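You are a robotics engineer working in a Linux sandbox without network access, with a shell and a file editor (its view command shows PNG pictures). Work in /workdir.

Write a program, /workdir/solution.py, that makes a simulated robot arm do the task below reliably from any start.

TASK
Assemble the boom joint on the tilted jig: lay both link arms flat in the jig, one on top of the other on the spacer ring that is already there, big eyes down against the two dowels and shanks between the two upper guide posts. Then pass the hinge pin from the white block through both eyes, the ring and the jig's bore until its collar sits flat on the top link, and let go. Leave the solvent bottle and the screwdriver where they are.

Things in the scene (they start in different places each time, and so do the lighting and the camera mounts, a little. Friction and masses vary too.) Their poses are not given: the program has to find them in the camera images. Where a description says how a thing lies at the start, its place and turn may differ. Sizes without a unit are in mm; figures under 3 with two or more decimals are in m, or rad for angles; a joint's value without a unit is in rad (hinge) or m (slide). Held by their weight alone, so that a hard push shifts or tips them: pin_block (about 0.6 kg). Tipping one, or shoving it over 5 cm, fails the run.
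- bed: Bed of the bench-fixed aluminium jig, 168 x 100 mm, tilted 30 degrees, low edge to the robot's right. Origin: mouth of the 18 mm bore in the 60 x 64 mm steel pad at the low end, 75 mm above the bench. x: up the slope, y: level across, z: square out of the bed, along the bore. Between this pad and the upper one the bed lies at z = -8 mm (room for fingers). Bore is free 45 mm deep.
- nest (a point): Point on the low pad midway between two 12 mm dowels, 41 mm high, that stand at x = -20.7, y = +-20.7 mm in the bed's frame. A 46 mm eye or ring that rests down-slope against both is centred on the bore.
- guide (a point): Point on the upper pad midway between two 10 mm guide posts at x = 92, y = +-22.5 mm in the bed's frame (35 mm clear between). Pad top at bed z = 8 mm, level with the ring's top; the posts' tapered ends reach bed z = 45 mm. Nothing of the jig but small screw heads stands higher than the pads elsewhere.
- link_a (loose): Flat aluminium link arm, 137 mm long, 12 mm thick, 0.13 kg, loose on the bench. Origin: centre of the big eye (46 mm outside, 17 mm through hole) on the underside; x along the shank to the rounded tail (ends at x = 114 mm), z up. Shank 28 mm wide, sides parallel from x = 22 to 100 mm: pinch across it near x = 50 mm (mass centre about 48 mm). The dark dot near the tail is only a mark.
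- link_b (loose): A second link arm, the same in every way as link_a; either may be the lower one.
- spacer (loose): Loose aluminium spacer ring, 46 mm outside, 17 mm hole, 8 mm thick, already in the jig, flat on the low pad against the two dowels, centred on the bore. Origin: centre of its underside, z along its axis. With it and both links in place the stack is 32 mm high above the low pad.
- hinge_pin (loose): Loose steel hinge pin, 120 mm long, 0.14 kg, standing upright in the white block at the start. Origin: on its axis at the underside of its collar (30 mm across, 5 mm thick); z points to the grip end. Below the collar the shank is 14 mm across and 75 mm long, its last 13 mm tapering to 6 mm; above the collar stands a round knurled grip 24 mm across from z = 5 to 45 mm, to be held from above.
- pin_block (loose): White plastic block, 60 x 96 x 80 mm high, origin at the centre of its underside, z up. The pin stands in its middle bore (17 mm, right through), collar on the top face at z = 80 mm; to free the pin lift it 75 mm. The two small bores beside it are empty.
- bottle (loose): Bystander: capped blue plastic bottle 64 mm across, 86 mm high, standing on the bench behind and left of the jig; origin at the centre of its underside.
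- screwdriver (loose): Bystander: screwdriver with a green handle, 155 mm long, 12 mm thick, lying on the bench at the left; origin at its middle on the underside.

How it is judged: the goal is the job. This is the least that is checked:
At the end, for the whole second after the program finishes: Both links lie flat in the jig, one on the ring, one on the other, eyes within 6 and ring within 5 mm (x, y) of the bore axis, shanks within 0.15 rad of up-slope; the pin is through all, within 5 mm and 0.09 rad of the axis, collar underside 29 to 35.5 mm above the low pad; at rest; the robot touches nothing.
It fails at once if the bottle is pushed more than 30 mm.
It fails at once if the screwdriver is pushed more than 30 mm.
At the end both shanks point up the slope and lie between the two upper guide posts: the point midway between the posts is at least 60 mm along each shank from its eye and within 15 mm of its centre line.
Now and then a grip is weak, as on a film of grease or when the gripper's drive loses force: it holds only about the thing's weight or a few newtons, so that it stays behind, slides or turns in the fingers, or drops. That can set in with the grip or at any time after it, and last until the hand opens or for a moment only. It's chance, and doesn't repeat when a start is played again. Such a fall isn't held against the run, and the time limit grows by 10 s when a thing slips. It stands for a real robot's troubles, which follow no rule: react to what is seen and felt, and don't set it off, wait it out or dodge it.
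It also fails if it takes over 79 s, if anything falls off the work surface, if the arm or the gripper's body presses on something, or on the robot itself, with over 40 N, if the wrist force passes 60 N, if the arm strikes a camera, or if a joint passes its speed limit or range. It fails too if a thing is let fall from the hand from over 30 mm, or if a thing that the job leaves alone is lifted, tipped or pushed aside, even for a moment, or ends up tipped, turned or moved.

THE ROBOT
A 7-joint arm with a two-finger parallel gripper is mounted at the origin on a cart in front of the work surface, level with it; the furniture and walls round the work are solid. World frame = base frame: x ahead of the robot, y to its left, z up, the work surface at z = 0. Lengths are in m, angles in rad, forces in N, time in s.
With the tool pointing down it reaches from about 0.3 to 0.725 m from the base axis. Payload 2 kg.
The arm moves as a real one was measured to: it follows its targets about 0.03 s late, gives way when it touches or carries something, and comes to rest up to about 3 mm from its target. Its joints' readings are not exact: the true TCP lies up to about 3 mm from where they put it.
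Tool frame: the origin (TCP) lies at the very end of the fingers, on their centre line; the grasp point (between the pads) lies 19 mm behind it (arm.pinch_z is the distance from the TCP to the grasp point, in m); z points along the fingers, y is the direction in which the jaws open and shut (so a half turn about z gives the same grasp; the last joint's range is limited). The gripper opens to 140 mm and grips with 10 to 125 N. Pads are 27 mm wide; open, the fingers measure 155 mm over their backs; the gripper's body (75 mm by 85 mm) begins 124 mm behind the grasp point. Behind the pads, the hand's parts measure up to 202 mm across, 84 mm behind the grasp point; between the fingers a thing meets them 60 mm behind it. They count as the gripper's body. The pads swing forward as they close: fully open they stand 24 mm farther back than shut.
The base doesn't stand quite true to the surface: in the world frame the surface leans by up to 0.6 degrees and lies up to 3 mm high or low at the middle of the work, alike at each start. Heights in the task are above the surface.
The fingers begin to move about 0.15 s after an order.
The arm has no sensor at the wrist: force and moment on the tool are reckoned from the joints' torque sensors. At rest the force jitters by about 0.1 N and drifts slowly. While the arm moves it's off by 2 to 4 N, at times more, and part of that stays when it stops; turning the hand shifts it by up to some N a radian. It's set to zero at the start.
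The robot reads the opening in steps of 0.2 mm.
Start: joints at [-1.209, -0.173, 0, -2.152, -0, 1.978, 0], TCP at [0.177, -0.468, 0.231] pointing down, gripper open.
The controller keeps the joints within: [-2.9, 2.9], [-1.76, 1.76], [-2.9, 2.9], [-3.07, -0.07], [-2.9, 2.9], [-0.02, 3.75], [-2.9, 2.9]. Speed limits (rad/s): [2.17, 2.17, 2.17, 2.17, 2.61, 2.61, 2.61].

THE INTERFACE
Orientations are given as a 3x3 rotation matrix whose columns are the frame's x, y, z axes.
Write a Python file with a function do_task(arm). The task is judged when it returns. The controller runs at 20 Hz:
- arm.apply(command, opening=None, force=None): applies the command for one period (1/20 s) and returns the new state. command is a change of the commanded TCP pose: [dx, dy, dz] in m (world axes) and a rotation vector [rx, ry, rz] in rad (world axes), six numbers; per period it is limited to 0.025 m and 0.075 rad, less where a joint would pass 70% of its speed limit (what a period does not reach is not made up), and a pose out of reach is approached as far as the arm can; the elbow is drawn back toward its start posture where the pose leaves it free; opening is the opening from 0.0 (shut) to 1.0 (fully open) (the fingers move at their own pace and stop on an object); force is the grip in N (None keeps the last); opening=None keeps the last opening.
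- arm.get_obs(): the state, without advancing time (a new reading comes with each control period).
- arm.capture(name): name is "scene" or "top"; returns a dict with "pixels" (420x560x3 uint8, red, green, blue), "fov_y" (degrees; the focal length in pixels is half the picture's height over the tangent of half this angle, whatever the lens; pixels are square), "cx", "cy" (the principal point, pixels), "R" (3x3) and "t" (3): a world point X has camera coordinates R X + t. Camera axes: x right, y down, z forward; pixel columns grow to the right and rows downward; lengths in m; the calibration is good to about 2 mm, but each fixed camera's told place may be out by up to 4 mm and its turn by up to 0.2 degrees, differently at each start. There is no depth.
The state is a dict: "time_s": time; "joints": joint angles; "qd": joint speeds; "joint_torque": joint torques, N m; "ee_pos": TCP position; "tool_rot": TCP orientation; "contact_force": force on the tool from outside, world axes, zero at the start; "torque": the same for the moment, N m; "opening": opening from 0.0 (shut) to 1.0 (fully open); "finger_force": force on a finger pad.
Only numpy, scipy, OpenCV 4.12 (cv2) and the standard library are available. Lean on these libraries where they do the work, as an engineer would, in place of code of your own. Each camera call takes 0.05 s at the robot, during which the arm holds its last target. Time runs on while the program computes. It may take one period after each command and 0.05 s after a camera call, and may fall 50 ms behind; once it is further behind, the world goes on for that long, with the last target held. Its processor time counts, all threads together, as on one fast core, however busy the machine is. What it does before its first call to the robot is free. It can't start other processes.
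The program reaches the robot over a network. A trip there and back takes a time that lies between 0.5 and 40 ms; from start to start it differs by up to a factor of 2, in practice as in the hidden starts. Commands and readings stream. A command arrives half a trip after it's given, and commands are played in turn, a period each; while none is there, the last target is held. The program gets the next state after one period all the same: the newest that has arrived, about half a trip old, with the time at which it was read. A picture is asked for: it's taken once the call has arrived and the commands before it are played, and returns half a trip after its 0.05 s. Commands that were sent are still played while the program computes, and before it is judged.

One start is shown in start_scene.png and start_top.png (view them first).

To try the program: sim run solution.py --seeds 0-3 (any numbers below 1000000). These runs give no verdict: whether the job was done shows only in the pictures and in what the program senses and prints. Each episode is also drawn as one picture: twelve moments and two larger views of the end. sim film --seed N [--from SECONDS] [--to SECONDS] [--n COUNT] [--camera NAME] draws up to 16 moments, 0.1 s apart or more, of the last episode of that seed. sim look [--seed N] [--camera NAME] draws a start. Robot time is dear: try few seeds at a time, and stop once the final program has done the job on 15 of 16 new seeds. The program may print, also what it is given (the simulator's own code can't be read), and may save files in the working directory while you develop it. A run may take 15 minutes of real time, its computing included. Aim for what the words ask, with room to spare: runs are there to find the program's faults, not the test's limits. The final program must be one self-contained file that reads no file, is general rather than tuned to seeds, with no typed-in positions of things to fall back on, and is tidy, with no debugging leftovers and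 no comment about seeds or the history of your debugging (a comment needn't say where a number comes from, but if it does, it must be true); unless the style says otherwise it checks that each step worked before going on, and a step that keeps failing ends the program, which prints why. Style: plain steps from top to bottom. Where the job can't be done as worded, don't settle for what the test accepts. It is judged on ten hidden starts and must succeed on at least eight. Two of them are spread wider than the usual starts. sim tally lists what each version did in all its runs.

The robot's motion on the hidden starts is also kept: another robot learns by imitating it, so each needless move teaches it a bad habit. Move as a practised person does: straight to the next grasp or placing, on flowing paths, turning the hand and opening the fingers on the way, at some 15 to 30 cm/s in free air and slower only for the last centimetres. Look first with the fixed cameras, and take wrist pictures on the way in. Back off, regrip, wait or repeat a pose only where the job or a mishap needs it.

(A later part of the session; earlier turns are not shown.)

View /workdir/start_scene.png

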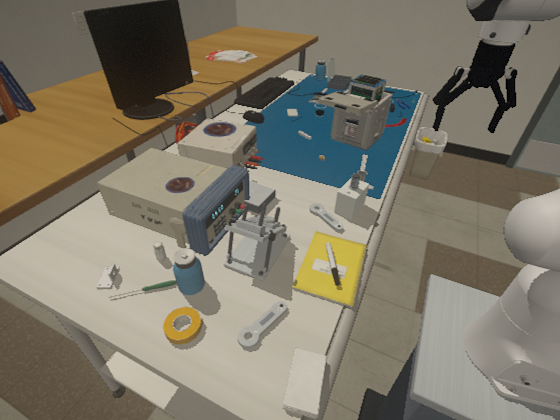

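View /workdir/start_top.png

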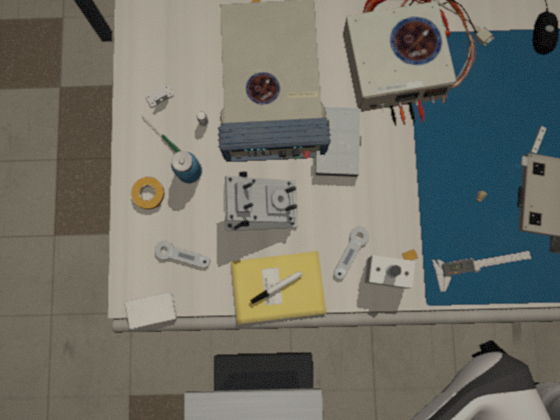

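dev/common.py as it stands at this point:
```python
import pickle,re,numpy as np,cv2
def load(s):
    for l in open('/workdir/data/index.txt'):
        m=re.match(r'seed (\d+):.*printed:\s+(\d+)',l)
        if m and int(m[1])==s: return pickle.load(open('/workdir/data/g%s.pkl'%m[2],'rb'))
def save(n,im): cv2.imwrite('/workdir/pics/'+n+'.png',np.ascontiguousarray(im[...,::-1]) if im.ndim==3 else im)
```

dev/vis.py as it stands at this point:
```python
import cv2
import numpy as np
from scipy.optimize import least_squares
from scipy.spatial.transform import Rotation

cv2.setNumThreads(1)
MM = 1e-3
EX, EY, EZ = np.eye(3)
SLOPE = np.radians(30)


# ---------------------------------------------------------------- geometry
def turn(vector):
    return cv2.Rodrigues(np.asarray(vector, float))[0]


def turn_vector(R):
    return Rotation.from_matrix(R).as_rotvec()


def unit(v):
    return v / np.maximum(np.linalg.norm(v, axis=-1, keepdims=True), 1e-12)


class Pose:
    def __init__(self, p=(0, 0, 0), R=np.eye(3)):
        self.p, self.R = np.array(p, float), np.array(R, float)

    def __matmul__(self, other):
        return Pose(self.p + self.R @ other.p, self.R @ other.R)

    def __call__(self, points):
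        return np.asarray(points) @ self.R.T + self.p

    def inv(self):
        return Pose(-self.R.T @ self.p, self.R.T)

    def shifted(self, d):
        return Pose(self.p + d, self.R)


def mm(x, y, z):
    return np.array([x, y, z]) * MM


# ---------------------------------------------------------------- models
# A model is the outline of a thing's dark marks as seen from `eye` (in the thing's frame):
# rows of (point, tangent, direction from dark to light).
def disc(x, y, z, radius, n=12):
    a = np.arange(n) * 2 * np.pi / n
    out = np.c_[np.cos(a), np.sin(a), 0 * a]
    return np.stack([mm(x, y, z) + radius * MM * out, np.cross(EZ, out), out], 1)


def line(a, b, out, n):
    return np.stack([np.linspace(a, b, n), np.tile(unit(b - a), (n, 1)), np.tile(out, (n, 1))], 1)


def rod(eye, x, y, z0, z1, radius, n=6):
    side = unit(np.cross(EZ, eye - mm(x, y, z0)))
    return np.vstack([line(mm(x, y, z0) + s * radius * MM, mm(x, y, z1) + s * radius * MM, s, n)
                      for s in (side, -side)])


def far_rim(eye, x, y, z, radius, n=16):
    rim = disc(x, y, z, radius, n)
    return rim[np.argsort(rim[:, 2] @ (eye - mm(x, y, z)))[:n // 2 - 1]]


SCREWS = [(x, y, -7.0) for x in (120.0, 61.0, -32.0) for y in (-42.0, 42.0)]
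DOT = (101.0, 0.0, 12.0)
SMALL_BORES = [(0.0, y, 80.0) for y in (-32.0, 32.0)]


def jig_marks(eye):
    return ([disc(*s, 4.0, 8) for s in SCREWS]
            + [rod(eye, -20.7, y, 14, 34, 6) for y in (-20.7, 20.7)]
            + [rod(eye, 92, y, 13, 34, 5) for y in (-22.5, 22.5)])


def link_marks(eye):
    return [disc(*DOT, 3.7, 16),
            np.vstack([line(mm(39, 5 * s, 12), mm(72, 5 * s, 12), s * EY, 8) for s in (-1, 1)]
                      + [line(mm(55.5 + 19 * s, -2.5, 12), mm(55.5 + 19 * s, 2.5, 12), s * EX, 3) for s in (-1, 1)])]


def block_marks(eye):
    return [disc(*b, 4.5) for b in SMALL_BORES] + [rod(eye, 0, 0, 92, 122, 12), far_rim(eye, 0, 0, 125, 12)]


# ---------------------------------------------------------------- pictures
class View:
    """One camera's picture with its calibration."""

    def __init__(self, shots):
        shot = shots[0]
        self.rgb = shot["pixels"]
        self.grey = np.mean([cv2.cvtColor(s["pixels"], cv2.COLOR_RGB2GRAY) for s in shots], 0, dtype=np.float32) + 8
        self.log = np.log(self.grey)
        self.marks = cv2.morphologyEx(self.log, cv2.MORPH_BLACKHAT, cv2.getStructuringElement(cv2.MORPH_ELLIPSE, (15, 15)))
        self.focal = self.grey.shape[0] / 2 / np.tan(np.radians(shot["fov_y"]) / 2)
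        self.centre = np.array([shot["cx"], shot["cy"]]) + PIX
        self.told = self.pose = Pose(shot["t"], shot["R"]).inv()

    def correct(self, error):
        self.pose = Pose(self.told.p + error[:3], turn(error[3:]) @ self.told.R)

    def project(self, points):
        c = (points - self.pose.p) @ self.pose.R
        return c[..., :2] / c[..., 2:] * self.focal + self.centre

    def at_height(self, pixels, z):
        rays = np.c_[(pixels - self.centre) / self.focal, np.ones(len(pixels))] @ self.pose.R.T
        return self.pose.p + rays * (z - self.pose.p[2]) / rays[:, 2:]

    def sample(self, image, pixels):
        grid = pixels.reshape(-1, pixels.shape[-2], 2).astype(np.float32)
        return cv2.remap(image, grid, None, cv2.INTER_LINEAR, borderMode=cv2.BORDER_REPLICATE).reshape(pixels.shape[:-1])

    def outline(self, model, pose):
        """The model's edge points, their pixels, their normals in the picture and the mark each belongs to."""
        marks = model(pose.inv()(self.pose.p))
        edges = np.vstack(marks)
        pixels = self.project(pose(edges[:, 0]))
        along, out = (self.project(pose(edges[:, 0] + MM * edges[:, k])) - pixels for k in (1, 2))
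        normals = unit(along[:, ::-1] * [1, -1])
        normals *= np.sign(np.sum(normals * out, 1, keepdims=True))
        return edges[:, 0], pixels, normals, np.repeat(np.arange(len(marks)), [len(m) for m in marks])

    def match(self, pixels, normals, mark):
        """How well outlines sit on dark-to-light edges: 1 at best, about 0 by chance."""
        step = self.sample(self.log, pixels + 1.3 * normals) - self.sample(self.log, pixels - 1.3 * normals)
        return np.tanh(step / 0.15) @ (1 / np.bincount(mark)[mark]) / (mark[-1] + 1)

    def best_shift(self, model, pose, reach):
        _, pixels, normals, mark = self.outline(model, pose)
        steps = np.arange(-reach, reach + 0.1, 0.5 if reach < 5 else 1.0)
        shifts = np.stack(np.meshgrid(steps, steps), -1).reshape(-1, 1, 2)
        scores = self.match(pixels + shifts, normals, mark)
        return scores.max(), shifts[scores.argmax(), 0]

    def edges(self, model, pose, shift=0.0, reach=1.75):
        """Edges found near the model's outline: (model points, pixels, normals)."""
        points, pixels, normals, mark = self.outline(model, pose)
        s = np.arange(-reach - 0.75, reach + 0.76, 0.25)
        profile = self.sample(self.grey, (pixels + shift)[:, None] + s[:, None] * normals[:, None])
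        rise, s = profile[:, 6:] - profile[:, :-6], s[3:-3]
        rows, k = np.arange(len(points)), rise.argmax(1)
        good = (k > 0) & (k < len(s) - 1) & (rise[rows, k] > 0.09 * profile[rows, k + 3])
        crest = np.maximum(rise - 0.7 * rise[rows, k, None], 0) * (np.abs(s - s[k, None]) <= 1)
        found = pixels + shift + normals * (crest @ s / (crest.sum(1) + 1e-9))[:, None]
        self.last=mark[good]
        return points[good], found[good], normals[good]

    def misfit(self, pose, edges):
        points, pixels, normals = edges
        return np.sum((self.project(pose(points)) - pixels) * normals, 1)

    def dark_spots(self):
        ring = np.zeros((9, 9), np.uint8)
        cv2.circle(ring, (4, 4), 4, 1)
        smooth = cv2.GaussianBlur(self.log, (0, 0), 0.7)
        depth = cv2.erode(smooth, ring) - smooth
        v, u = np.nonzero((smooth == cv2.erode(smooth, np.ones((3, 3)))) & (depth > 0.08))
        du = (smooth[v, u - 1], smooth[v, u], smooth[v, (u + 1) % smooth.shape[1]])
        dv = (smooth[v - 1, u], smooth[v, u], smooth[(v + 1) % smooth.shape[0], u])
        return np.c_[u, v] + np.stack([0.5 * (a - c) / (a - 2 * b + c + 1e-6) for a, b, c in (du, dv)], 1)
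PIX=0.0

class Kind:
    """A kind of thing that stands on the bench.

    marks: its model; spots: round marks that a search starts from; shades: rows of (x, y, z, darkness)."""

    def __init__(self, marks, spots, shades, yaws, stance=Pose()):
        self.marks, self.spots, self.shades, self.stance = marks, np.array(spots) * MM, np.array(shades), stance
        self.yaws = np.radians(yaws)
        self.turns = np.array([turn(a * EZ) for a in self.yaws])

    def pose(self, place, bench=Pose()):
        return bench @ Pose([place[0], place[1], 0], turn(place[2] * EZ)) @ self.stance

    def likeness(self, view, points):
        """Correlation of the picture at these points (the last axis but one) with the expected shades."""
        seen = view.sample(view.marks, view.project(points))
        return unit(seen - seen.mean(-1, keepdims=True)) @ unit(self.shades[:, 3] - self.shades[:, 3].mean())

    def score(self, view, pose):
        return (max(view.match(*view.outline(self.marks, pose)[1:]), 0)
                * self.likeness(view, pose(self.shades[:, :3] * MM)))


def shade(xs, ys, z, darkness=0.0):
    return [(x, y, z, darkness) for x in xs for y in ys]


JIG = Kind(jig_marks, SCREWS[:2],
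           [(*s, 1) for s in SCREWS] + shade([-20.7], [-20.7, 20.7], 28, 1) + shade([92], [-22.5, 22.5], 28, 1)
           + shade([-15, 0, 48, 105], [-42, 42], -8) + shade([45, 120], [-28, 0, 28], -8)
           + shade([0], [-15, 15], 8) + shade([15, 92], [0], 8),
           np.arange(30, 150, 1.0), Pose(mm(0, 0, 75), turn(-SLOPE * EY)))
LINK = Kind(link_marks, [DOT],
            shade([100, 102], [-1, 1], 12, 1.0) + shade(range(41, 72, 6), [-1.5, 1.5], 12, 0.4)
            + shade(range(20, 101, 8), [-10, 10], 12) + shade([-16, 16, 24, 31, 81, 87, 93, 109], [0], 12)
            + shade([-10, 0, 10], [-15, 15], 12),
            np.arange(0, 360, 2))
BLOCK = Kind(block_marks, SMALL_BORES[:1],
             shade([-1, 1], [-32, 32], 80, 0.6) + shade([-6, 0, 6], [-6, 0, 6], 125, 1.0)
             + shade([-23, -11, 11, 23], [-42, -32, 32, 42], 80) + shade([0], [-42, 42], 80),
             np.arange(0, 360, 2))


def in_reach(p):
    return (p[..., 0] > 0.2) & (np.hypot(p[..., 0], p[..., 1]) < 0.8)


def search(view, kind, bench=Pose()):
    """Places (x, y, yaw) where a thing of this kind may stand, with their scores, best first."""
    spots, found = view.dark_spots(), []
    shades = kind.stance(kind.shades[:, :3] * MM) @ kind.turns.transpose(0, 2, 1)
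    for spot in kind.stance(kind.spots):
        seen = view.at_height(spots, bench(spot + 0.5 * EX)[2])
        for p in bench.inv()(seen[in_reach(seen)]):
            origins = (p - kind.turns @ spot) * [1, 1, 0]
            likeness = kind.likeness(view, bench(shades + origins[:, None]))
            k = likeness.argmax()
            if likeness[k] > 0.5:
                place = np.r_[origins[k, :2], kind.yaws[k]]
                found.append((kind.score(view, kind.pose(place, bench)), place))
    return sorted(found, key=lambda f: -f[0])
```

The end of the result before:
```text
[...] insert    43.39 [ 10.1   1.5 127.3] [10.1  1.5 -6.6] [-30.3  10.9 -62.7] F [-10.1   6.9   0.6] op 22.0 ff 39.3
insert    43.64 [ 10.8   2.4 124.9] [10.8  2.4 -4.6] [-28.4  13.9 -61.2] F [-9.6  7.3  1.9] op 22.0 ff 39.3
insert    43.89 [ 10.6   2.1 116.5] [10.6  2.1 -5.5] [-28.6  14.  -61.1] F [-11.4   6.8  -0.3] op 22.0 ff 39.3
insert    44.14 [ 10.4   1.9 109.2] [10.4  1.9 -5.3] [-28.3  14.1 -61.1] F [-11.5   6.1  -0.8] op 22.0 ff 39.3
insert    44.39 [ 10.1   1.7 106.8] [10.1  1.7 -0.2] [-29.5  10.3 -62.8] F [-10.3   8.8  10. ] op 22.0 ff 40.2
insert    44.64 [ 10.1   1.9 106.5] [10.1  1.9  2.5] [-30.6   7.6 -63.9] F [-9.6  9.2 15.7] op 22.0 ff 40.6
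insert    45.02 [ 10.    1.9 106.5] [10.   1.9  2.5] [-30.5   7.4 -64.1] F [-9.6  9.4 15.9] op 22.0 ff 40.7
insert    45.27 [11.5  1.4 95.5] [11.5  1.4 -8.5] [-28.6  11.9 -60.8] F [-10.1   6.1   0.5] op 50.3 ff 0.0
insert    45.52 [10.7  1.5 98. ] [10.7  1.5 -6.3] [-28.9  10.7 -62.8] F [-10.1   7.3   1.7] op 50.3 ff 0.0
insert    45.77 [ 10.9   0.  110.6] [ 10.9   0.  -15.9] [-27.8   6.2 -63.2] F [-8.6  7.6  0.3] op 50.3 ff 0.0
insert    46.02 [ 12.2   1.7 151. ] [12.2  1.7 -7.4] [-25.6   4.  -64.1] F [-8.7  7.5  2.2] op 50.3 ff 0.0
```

```bash
cd /workdir/dev; cat > a2.py <<'E'
from common import *
from vis import *
import sys
d=pickle.load(open(sys.argv[1],'rb'))
def crop(n,cam,dz=0,h=45,sc=5):
    p=d['pics'][n];v=View([p[cam]]);v.pose=Pose(*d['cams'][cam=='scene']);T=Pose(p['obs']['ee_pos'],p['obs']['tool_rot'])
    c=v.project(T(mm(0,0,dz))).astype(int)
    im=cv2.getRectSubPix(v.rgb,(2*h+1,2*h+1),tuple(map(float,c)));im=cv2.resize(im,None,fx=sc,fy=sc,interpolation=cv2.INTER_CUBIC)
    im=(255*(im/255.)**.7).astype(np.uint8)
    w=p['obs']['opening']*70
    for x in(-13.5,13.5):
        for y in (-w,w):
            u=(v.project(T(mm(x,y,0)))-c+h+.5)*sc;cv2.circle(im,tuple(u.astype(int)),2,(255,0,0),-1)
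    return im
save('z1',np.vstack([np.hstack([crop(n,c) for n in ('hover0','slide0','open0','hoverpin')]) for c in('top','scene')]))
save('z2',np.hstack([crop(n,'scene',-100,110,2) for n in ('op1','op0.45','op0.32','op0.2')]))
E
python3 a2.py ../data/ex1_05719.pkl
```

View /workdir/pics/z1.png

View /workdir/pics/z2.png

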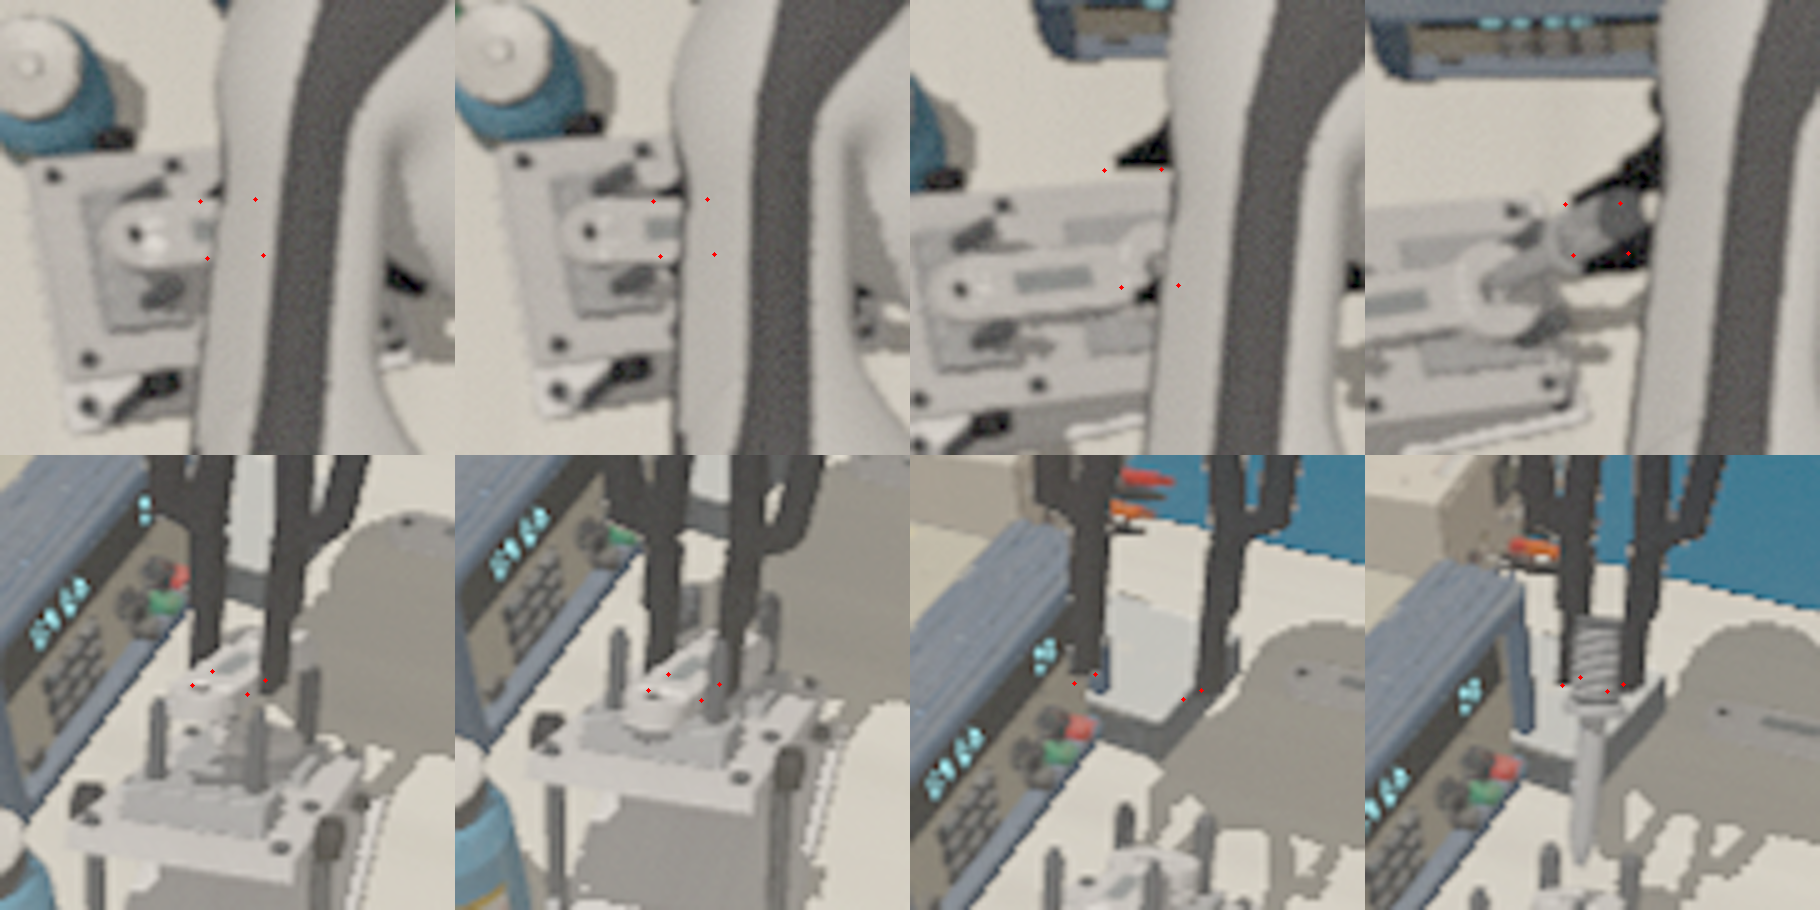

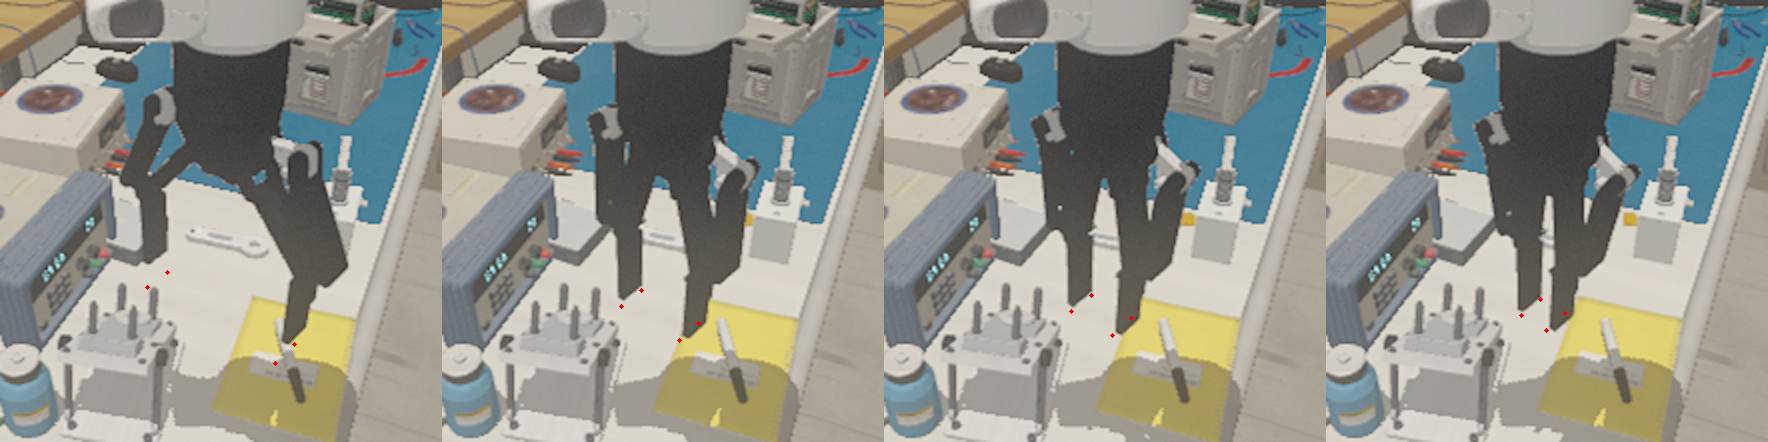

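```bash
cd /workdir/dev; python3 - <<'E'
s=open('vis.py').read()
s=s.replace(" + PIX","").replace("PIX=0.0\n","\n").replace("        self.last=mark[good]\n","")
s=s.replace("def edges(self, model, pose, shift=0.0, reach=1.75):","def edges(self, model, pose, shift=0.0, contrast=0.09, reach=1.75):").replace("> 0.09 * profile","> contrast * profile")
s=s.replace('''

# ---------------------------------------------------------------- pictures''','''

FW,FT,FZ=13.5,13.0,0.0
def finger_marks(eye, gap):
    """Silhouettes of the two black finger ends, in the tool frame."""
    marks = []
    for side in (-1, 1):
        middle, half = mm(0, side * (gap / MM + FT) / 2, FZ-20), mm(FW, FT/2, 20)
        faces = [(k, s) for k in range(3) for s in (-1, 1) if (k, s) != (2, -1)]
        facing = {(k, s): s * (eye - middle)[k] > half[k] for k, s in faces}
        edges = []
        for (i, a), (j, b) in combinations(faces, 2):
            if i != j and facing[i, a] != facing[j, b]:
                out = a * np.eye(3)[i] + b * np.eye(3)[j]
                along = 0.75 * half * (out == 0)
                centre = middle + half * out
                edges.append(line(centre - along, centre + along, out, 3 + int(along.sum() / (2 * MM))))
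        marks.append(np.vstack(edges))
    return marks


# ---------------------------------------------------------------- pictures''')
s=s.replace("import cv2\n","from itertools import combinations\n\nimport cv2\n")
open('vis.py','w').write(s)
E
cat > a3.py <<'E'
from common import *
import vis
from vis import *
import sys
d=pickle.load(open(sys.argv[1],'rb'))
def crop(n,cam,h=25,sc=9):
    p=d['pics'][n];v=View([p[cam]]);v.pose=Pose(*d['cams'][cam=='scene']);T=Pose(p['obs']['ee_pos'],p['obs']['tool_rot'])
    w=p['obs']['opening']*.14;T=T@Pose(-EZ*.1*(.9988-np.sqrt(1-(w/.2-.049)**2)))
    c=v.project(T(mm(0,0,-15))).astype(int)
    im=cv2.getRectSubPix(v.rgb,(2*h+1,2*h+1),tuple(map(float,c)));im=cv2.resize(im,None,fx=sc,fy=sc,interpolation=cv2.INTER_CUBIC)
    im=(255*(im/255.)**.7).astype(np.uint8)
    m=lambda e:finger_marks(e,w)
    s,sh=v.best_shift(m,T,4);print(n,cam,s,sh)
    for u in v.outline(m,T)[1]+sh: cv2.circle(im,tuple(((u-c+h+.5)*sc).astype(int)),2,(255,0,0),-1)
    return im
save('z1',np.vstack([np.hstack([crop(*n) for n in r]) for r in ([('hover0','scene'),('open0','scene'),('op0.2','scene'),('hoverpin','scene')],[('touch0','scene'),('op0.32','scene'),('open0','top'),('hoverpin','top')])]))
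E
python3 a3.py ../data/ex1_05719.pkl
```

View /workdir/pics/z1.png

```text
hover0 scene 0.673085703881401 [ 0.5 -2. ]
open0 scene 0.9321886156544542 [ 0.5 -0.5]
op0.2 scene 0.7291637587730286 [ 0. -3.]
hoverpin scene 0.695002907153332 [ 0.5 -2. ]
touch0 scene 0.6633814406980361 [ 1.  -2.5]
op0.32 scene 0.7302691884758655 [ 0. -3.]
open0 top 0.42573666662880866 [1. 2.]
hoverpin top 0.6755535019928532 [ 3. -1.]
```

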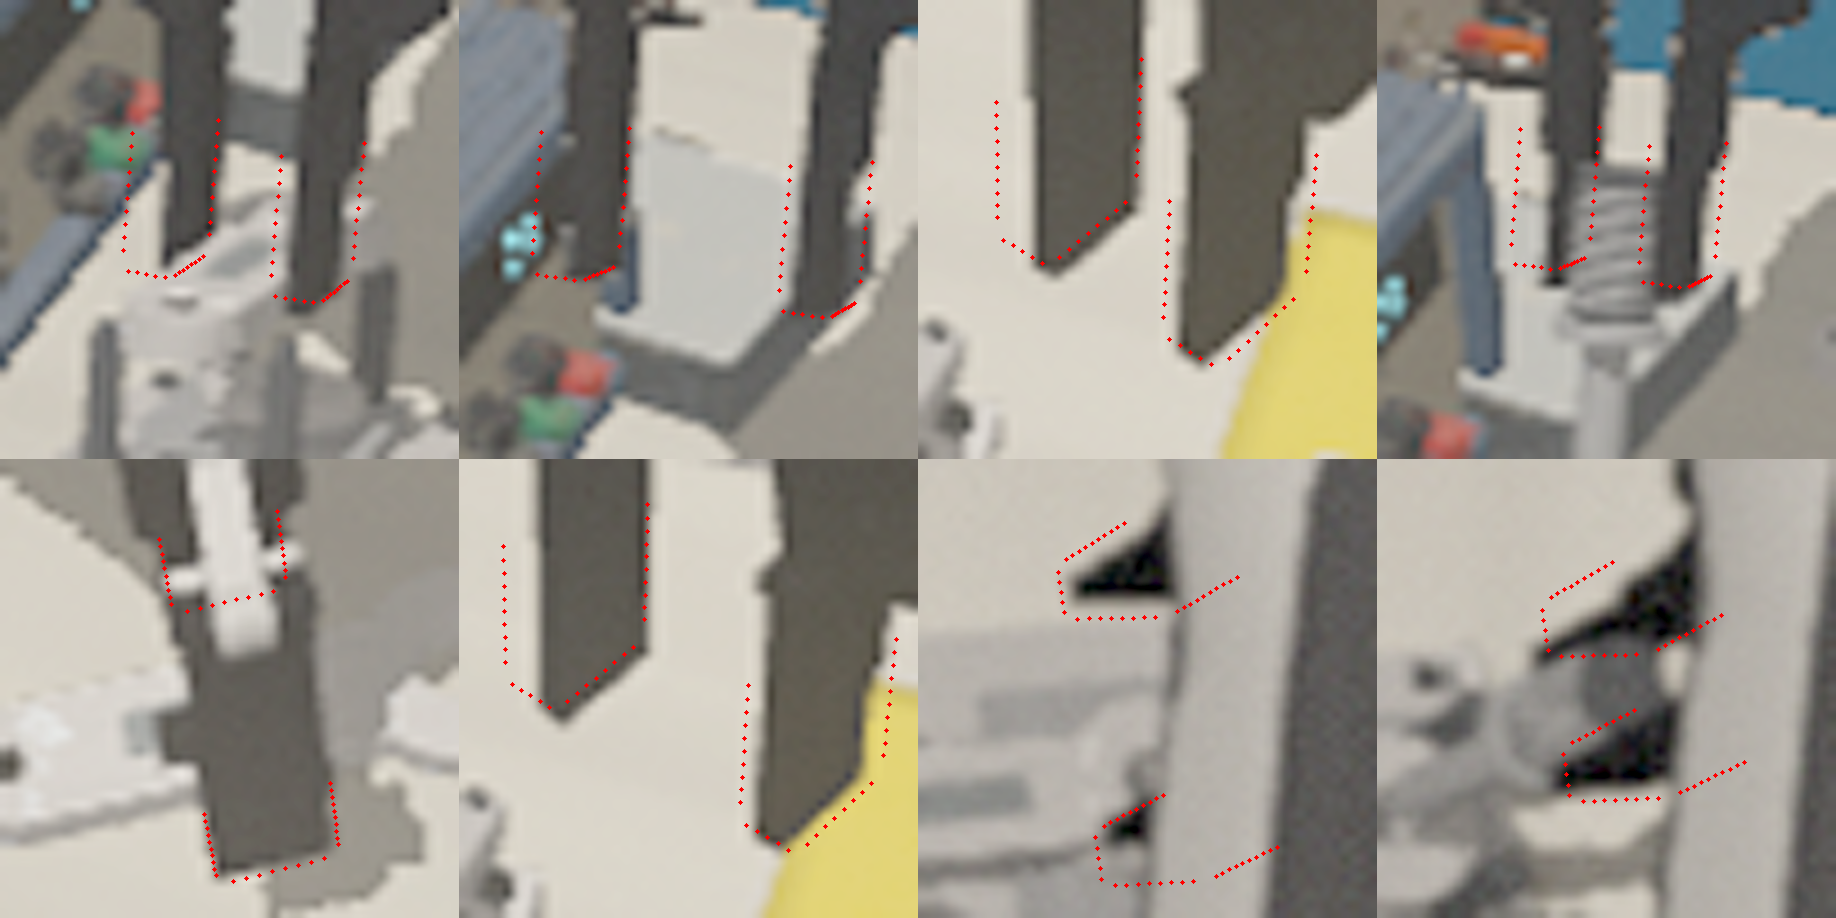

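```bash
cd /workdir/dev; python3 - <<'E'
s=open('vis.py').read()
s=s.replace("FW,FT,FZ=13.5,13.0,0.0","FW,FT,FZ=13.5,7.0,0.0")
s=s.replace("def match(self, pixels, normals, mark):","def match(self, pixels, normals, mark, contrast=FAINT):").replace("np.tanh(step / 0.15) @","np.tanh(step / (1.7 * contrast)) @")
s=s.replace("def best_shift(self, model, pose, reach):","def best_shift(self, model, pose, reach, contrast=FAINT):").replace("self.match(pixels + shifts, normals, mark)","self.match(pixels + shifts, normals, mark, contrast)")
s=s.replace("contrast=0.09","contrast=FAINT").replace("SLOPE = np.radians(30)","SLOPE = np.radians(30)\nFAINT, BLACK = 0.09, 0.4    # least relative step in brightness at the edge of a mark and of a finger")
open('vis.py','w').write(s)
E
cat > rest.py <<'E'


def fit(residuals, start):
    return least_squares(residuals, start, method="lm", x_scale="jac", ftol=1e-3, max_nfev=300).x


def soften(pixels):
    """Edge misfits as residuals in which stray edges count for little."""
    return 2 * pixels / (1 + (pixels / 0.6) ** 2) ** 0.25


class Scene:
    """What the two cameras tell: their own errors, the bench, the jig, the links and the pin block."""

    def __init__(self, arm):
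        self.arm, self.camera_errors = arm, np.zeros((2, 6))
        views = self.look()
        self.bench = Pose()
        jig = self.find(views, JIG, 1, 0.7, "the jig")
        block = self.find(views, BLOCK, 1, 0.7, "the pin block")
        self.jig, self.block = JIG.pose(jig[0]), BLOCK.pose(block[0])
        links = self.find(views, LINK, 2, 0.7, "both links")
        kinds = [JIG, BLOCK, LINK, LINK]

        def unpack(x):
            self.camera_errors = (x[:12] * CAMERA_ERROR).reshape(2, 6)
            for view, error in zip(views, self.camera_errors):
                view.correct(error)
            self.bench = bench_pose(x[12:15] * BENCH_ERROR)
            return [kind.pose(place, self.bench) for kind, place in zip(kinds, x[15:].reshape(-1, 3))]

        def residuals(x):
            poses = unpack(x)
            return np.r_[soften(np.concatenate([view.misfit(poses[i], edges) for view, i, edges in seen])), x[:15]]

        x = np.concatenate([np.zeros(15), *jig, *block, *links])
        for reaches in ((1, 7), (1, 1)):
            seen = []
            for i, (kind, pose) in enumerate(zip(kinds, unpack(x))):
                for view, reach in zip(views, reaches):
                    match, shift = view.best_shift(kind.marks, pose, reach)
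                    if view is views[0] or match > (0.85 if kind is BLOCK else 0.65):
                        seen.append((view, i, view.edges(kind.marks, pose, shift)))
            x = fit(residuals, x)
        self.jig, self.block, *self.links = unpack(x)

    def look(self):
        views = [View([self.arm.capture(name)]) for name in ("top", "scene")]
        for view, error in zip(views, self.camera_errors):
            view.correct(error)
        return views

    def find(self, views, kind, count, least, name):
        top, side = views
        found = []
        for score, place in search(top, kind, self.bench)[:6]:
            if kind is LINK:
                score += 0.3 * (side.best_shift(kind.marks, kind.pose(place, self.bench), 7)[0] - 0.7)
            found.append((score, place))
        places = [place for score, place in sorted(found, key=lambda f: -f[0])[:count] if score > least]
        if len(places) < count:
            raise Failure(f"cannot find {name}")
        return places


# ---------------------------------------------------------------- the arm
PERIOD = 0.05
FAST, TURN_RATE = 0.28, 1.25
JAW, READY = 0.140, 0.046
GRIP_FORCE = 50
DOWN = np.diag([1.0, -1.0, -1.0])


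class Failure(Exception):
    """The job cannot go on."""


class Mishap(Exception):
    """A step went wrong and is worth another try."""


def wrap(angle):
    return (angle + np.pi) % (2 * np.pi) - np.pi


def azimuth(v):
    return np.arctan2(v[1], v[0])


def as_pose(state):
    return Pose(state[:3], turn([state[3], state[4], 0]) @ turn(state[5] * EZ) @ DOWN)


def as_state(pose):
    """A tool pose as (x, y, z, lean about x, lean about y, yaw), with the yaw the last joint can take."""
    axis = np.cross(pose.R[:, 2], EZ)
    lean = unit(axis) * np.arctan2(np.linalg.norm(axis), -pose.R[2, 2])
    yaw = azimuth(turn(-lean) @ pose.R[:, 0])
    return np.r_[pose.p, lean[:2], azimuth(pose.p) + wrap(yaw - azimuth(pose.p))]


def pad_retreat(gap):
    return 0.1 * (0.9988 - np.sqrt(1 - (gap / 0.2 - 0.049) ** 2))


class Robot:
    def __init__(self, arm):
        self.arm, self.obs = arm, arm.get_obs()
        self.offset = np.zeros(3)
        self.goal = as_state(self.pose)
        self.sent = as_pose(self.goal)
        self.trim = np.zeros(6)
        self.forces = deque([self.obs["contact_force"]], 8)
        self.held = None

    @property
    def pose(self):
        return Pose(self.obs["ee_pos"] + self.offset, self.obs["tool_rot"])

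    @property
    def gap(self):
        return self.obs["opening"] * JAW

    @property
    def force(self):
        return np.mean(list(self.forces)[-2:], 0)

    def step(self, goal, free=True):
        before, self.goal = as_pose(self.goal), goal
        wanted = as_pose(goal)
        target = Pose(wanted.p - self.offset + self.trim[:3], turn(self.trim[3:]) @ wanted.R)
        self.obs = self.arm.apply(np.r_[target.p - self.sent.p, turn_vector(target.R @ self.sent.R.T)])
        self.sent = target
        self.forces.append(self.obs["contact_force"])
        if free:
            errors = before.p - self.pose.p, turn_vector(before.R @ self.pose.R.T)
            moves = (wanted.p - before.p) / (2 * MM), turn_vector(wanted.R @ before.R.T) / 0.005
            gain = 0.05 + 0.2 / (1 + np.sum(np.square(moves)))
            self.trim += gain * np.concatenate([e - m * (m @ e) / (1 + m @ m) for e, m in zip(errors, moves)])
        if self.held and self.gap < self.held - 5 * MM:
            self.held = None
            raise Mishap("it slipped out of the fingers")

    def fingers(self, gap, force=GRIP_FORCE):
        self.obs = self.arm.apply(np.zeros(6), gap / JAW, force)

    def move(self, legs, stop=None, free=True, blend=7):
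        states, times = [self.goal], [0.0]
        for state, speed in legs:
            d = state - states[-1]
            twist = d[5] - (azimuth(state) - azimuth(states[-1]))
            angle = max(np.linalg.norm(d[3:]), abs(twist) + 0.3 * np.linalg.norm(d[3:5]))
            times.append(times[-1] + max(np.linalg.norm(d[:3]) / speed, angle / TURN_RATE, 1e-3))
            states.append(state)
        ticks = np.arange(2 - blend, times[-1] / PERIOD + blend) * PERIOD
        window = np.hanning(blend + 2)[1:-1]
        path = [np.convolve(np.interp(ticks, times, c), window / window.sum(), "valid") for c in np.transpose(states)]
        for goal in np.transpose(path):
            self.step(goal, free)
            if stop and stop():
                return True
        return False

    def wait(self, periods, free=False):
        for _ in range(periods):
            self.step(self.goal, free)

    def feel(self, direction, distance, speed, limit, fast=None):
        """Move straight, giving way sideways, until the way is barred by `limit` newtons."""
        rest, done, v = np.mean(list(self.forces)[-3:], 0), 0.0, 0.0
        while done < distance:
            push = self.force - rest
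            if -push @ direction > limit:
                return True
            side = push - direction * (push @ direction)
            give = unit(side) * max(np.linalg.norm(side) - 4, 0) * 0.08 * MM
            top = speed if fast is None or done > fast[0] else fast[1]
            v += np.clip(top - v, -0.02, 0.02)
            done += v * PERIOD
            self.step(self.goal + np.r_[direction * v * PERIOD + give, 0, 0, 0], free=np.linalg.norm(push) < 3)
        return False

    def ease(self, direction, lead):
        """Take the goal back so that it leads the hand by only `lead` in this direction."""
        excess = (self.goal[:3] - self.pose.p) @ direction - lead
        self.move([(self.goal - np.r_[excess * direction, 0, 0, 0], FAST)], free=False, blend=2)


def route(robot, scene, start, end, reach, hang):
    """Legs from start to end on the lowest arch that clears the jig and the block."""
    obstacles = [(scene.jig(mm(95, 0, 0)), 0.07, 0.162), (scene.jig.p, 0.06, 0.11), (scene.block.p, 0.055, 0.127)]
    share = np.linspace(0, 1, 25)
    line = start + share[:, None] * (end - start)
    for middle, radius, height in obstacles:
        near = np.linalg.norm(line[:, :2] - middle[:2], axis=1) < radius + reach
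        line[near, 2] = np.maximum(line[near, 2], height + hang)
    for i, j in combinations(range(len(line)), 2):
        line[i:j + 1, 2] = np.maximum(line[i:j + 1, 2], np.linspace(line[i, 2], line[j, 2], j + 1 - i))
    return [(state, FAST) for state in (start, *line, end)]


def locate_hand(robot, views, gap):
    tips = robot.pose @ Pose(-pad_retreat(gap) * EZ)
    model, error = partial(finger_marks, gap=gap), np.zeros(3)
    for reach in (3.5, 0.5):
        seen = []
        for view in views:
            match, shift = view.best_shift(model, tips.shifted(error), reach, BLACK)
            if match > 0.3:
                seen.append((view, view.edges(model, tips.shifted(error), shift, BLACK)))
        error = MM * fit(lambda e: np.concatenate(
            [soften(view.misfit(tips.shifted(e * MM), edges)) / 2 for view, edges in seen] + [e / 3]), np.zeros(3))
    robot.offset += error
    robot.goal[:3] += error
    print('hand', len(seen), robot.offset * 1e3)


def tool(frame, x, y, z, yaw=0.0):
    return as_state(frame @ Pose(mm(x, y, z), turn(yaw * EZ) @ DOWN))


def grasp(robot, width, rise=0.0):
    robot.fingers(0)
    robot.move([(robot.goal + np.r_[0, 0, rise, 0, 0, 0], 0.05)], free=False, blend=2)
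    for _ in range(20):
        before = robot.gap
        robot.wait(1)
        if robot.gap < READY - 5 * MM and abs(robot.gap - before) < 0.3 * MM:
            break
    if abs(robot.gap - width + 2.5 * MM) > 3 * MM:
        raise Mishap("the fingers missed")
    robot.held = robot.gap


def release(robot):
    robot.held = None
    robot.fingers(READY)
    robot.wait(6)


def lay_link(robot, scene, link, level):
    jig, floor = scene.jig, 8 + 12 * level
    def cost(flip):
        pick, place = tool(link, 49, 0, 0, flip), tool(jig, 49, 0, 0, flip)
        return abs(pick[5] - robot.goal[5]) + abs(place[5] - pick[5]) + 100 * (abs(pick[5] - azimuth(pick)) > 2.7)
    flip = min((0, np.pi), key=cost)
    at = lambda z: tool(link, 49, 0, z, flip)
    robot.fingers(READY)
    start = robot.goal if level == 0 else as_state(as_pose(robot.goal).shifted(0.045 * jig.R[:, 2]))
    touched = robot.move(route(robot, scene, start, at(70), 0.04, 0.025) + [(at(25), 0.2), (at(8), 0.07), (at(-12), 0.025)],
                         stop=lambda: robot.goal[2] < 0.03 and robot.obs["finger_force"] > 1.0)
    print('touch', touched, link.inv()(robot.pose.p) * 1e3)
    grasp(robot, 28 * MM, robot.pose.p[2] + 3 * MM - robot.goal[2])
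    over = lambda z: tool(jig, 54, 0, z + 1.5, flip)
    robot.move(route(robot, scene, at(70), over(85), 0.075, 0.045) + [(over(54), 0.12)])
    robot.wait(1, True)
    views = scene.look()
    locate_hand(robot, views, 28 * MM)
    held = robot.pose @ Pose(mm(49, 0, 1.5), turn(flip * EZ) @ DOWN).inv()
    dot = lambda eye: link_marks(eye)[:1]
    match, shift = views[0].best_shift(dot, held, 4.5)
    edges = views[0].edges(dot, held, shift)
    slid = fit(lambda d: np.r_[views[0].misfit(held @ Pose(mm(*d, 0)), edges), d / 30], np.zeros(2))
    print('dot', match, slid)
    robot.move([(tool(jig, 53 - slid[0], 0, 52, flip), 0.05)], blend=3)
    landed = robot.feel(-jig.R[:, 2], (58 - floor) * MM, 0.02, 6, ((44 - floor) * MM, 0.07))
    print('landed', landed, jig.inv()(robot.pose.p) * 1e3 - [49 - slid[0], 0, floor + 1.5])
    robot.ease(-jig.R[:, 2], 0.5 * MM)
    seated = robot.feel(-jig.R[:, 0], 12 * MM, 0.02, 6)
    print('seated', seated, jig.inv()(robot.pose.p) * 1e3 - [49 - slid[0], 0, floor + 1.5])
    robot.ease(-jig.R[:, 0], 1 * MM)
    release(robot)


def insert_pin(robot, scene):
    jig = scene.jig
    stand = Pose(scene.block(mm(0, 0, 80)), scene.bench.R @ turn(azimuth(jig.R[:, 0]) * EZ))
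    at = lambda z: tool(stand, 0, 0, z + 14, -np.pi / 2)
    over = lambda z: tool(jig, 0, 0, z + 14, -np.pi / 2)
    start = as_state(as_pose(robot.goal).shifted(0.045 * jig.R[:, 2]))
    robot.move(route(robot, scene, start, at(60), 0.04, 0.025) + [(at(35), 0.2), (at(0), 0.1)])
    grasp(robot, 24 * MM)
    robot.move([(at(40), 0.12)] + route(robot, scene, at(105), over(150), 0.02, 0.11) + [(over(120), 0.12)])
    robot.wait(1, True)
    views = scene.look()
    locate_hand(robot, views, 24 * MM)
    robot.move([(over(117), 0.05)], blend=3)
    landed = robot.feel(-jig.R[:, 2], 92 * MM, 0.025, 10, (75 * MM, 0.06))
    print('pin', landed, jig.inv()(robot.pose.p) * 1e3 - [0, 0, 46])
    robot.ease(-jig.R[:, 2], 1 * MM)
    release(robot)
    robot.move([(over(100), 0.15)])
    scene.look()


def do_task(arm):
    try:
        scene = Scene(arm)
        robot = Robot(arm)
        for level, link in enumerate(sorted(scene.links, key=lambda l: np.linalg.norm(l.p - robot.pose.p))):
            lay_link(robot, scene, link, level)
        insert_pin(robot, scene)
    except (Failure, Mishap) as why:
        print("Stopped:", why)
E
cat > rec.py <<'E'

import pickle
np.set_printoptions(precision=1,suppress=True,linewidth=170)
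_task=do_task
_made=[]
def _hook(cls):
    old=cls.__init__
    def new(self,*a,**k):
        _made.append(self);old(self,*a,**k)
    cls.__init__=new
_hook(Scene);_hook(Robot)
class Rec:
    def __init__(s,arm): s.a=arm;s.log=[];s.pics=[];s.pinch_z=arm.pinch_z
    def get_obs(s): return s.a.get_obs()
    def apply(s,c,opening=None,force=None):
        o=s.a.apply(c,opening,force);r=[m for m in _made if isinstance(m,Robot)][0]
        s.log.append((o,r.goal.copy(),r.offset.copy(),r.trim.copy(),opening));return o
    def capture(s,n):
        c=s.a.capture(n);s.pics.append((n,c,s.a.get_obs()));return c
def do_task(arm):
    r=Rec(arm)
    try: _task(r)
    finally:
        sc=_made[0];k='%05d'%(abs(r.pics[0][1]['t'][0])*1e9%100000)
        pk=lambda p:(p.p,p.R)
        pickle.dump(dict(log=r.log,pics=r.pics,cam=sc.camera_errors,jig=pk(sc.jig),block=pk(sc.block),bench=pk(sc.bench),links=[pk(l) for l in sc.links]),open('/workdir/data/r%s.pkl'%k,'wb'))
        print('rec',k)
E
sed -i 's/^from itertools import combinations/from collections import deque\nfrom functools import partial\nfrom itertools import combinations/' vis.py
(cat vis.py; sed -n 1,9p sv.py; cat rest.py) > ../solution.py; cd ..; cat solution.py dev/rec.py > dev/run.py; sim run dev/run.py --seeds 0-3
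```

```text
seed 0: ran (25.76 s, 0.17 s of it while the program computed)
  peaks (forces smoothed over 0.04 s; joint_speed as a share of its limit): {'wrist_N': 15.63, 'joint_speed': 0.62}
  printed:
    touch True [49.  -0.8  0.2]
    hand 2 [-1.4 -6.9  5.8]
    dot 0.9999730102717876 [6.3 1.5]
    landed True [6.1 0.1 7.9]
    seated True [5.2 0.2 8.3]
    touch True [49.2 -0.1  4.9]
    hand 2 [-1.8 -6.6  6.4]
    dot 0.999995231628418 [-0.7  2.5]
    landed True [6.7 0.8 7.8]
    seated True [6.  0.8 8.1]
    hand 2 [-1.5 -3.5 -1.5]
    pin False [ 0.  -0.1 -5.9]
    rec 12664
seed 1: ran (22.02 s, 0.16 s of it while the program computed)
  peaks (forces smoothed over 0.04 s; joint_speed as a share of its limit): {'wrist_N': 14.1, 'joint_speed': 0.61}
  printed:
    touch True [49.1 -1.1  2.3]
    hand 2 [-0.2 -4.2  2.7]
    dot 0.9999572448432446 [7.3 1.6]
    landed True [4.6 0.  6.3]
    seated True [4.2 0.2 6.4]
    touch True [50.4 -0.3  1.4]
    hand 2 [-1.7 -2.6  3.8]
    dot 0.9999551214277744 [10.  1.]
    landed True [5.8 0.6 6.8]
    seated True [5.2 0.7 7.1]
    Stopped: it slipped out of the fingers
    rec 86189
seed 2: ran (25.21 s, 0.19 s of it while the program computed)
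  peaks (forces smoothed over 0.04 s; joint_speed as a share of its limit): {'wrist_N': 12.84, 'joint_speed': 0.4}
  printed:
    touch True [49.1  1.1  1.3]
    hand 1 [ 0.7 -3.9  3.3]
    dot 0.9999969638884068 [6.4 2.1]
    landed True [4.1 0.4 7.1]
    seated False [-2.4  0.2  7.2]
    touch True [49.1 -0.7  4.4]
    hand 1 [ 1.1 -5.6  3.9]
    dot 0.9999912157654762 [0.2 1.7]
    landed True [ 6.5  0.4 15.1]
    seated True [ 6.   0.4 15.8]
    hand 2 [-1.8 -2.5 -1.8]
    pin False [ 0.1 -0.  -3.8]
    rec 83870
seed 3: ran (24.57 s, 0.17 s of it while the program computed)
  peaks (forces smoothed over 0.04 s; joint_speed as a share of its limit): {'wrist_N': 20.0, 'joint_speed': 0.43}
  printed:
    touch True [49.4  0.1 -1.2]
    hand 2 [-1.7 -6.4  5.1]
    dot 0.9999937415122986 [2.2 1.1]
    landed True [ 4.4 -0.2  7.2]
    seated True [3.9 0.2 7.5]
    touch True [49.2 -0.5  5. ]
    hand 2 [-2.1 -6.3  8.7]
    dot 0.9999944530427456 [1.2 2. ]
    landed True [5.9 0.9 9.7]
    seated True [5.5 0.8 9.8]
    hand 2 [-0.9 -3.2  0. ]
    pin False [ 0.2 -0.9 -4.7]
    rec 78005
seed 0 drawn, picture: /workdir/pics/film_23_0.png
seed 1 drawn, picture: /workdir/pics/film_23_1.png
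seed 2 drawn, picture: /workdir/pics/film_23_2.png
seed 3 drawn, picture: /workdir/pics/film_23_3.png
4 run
```

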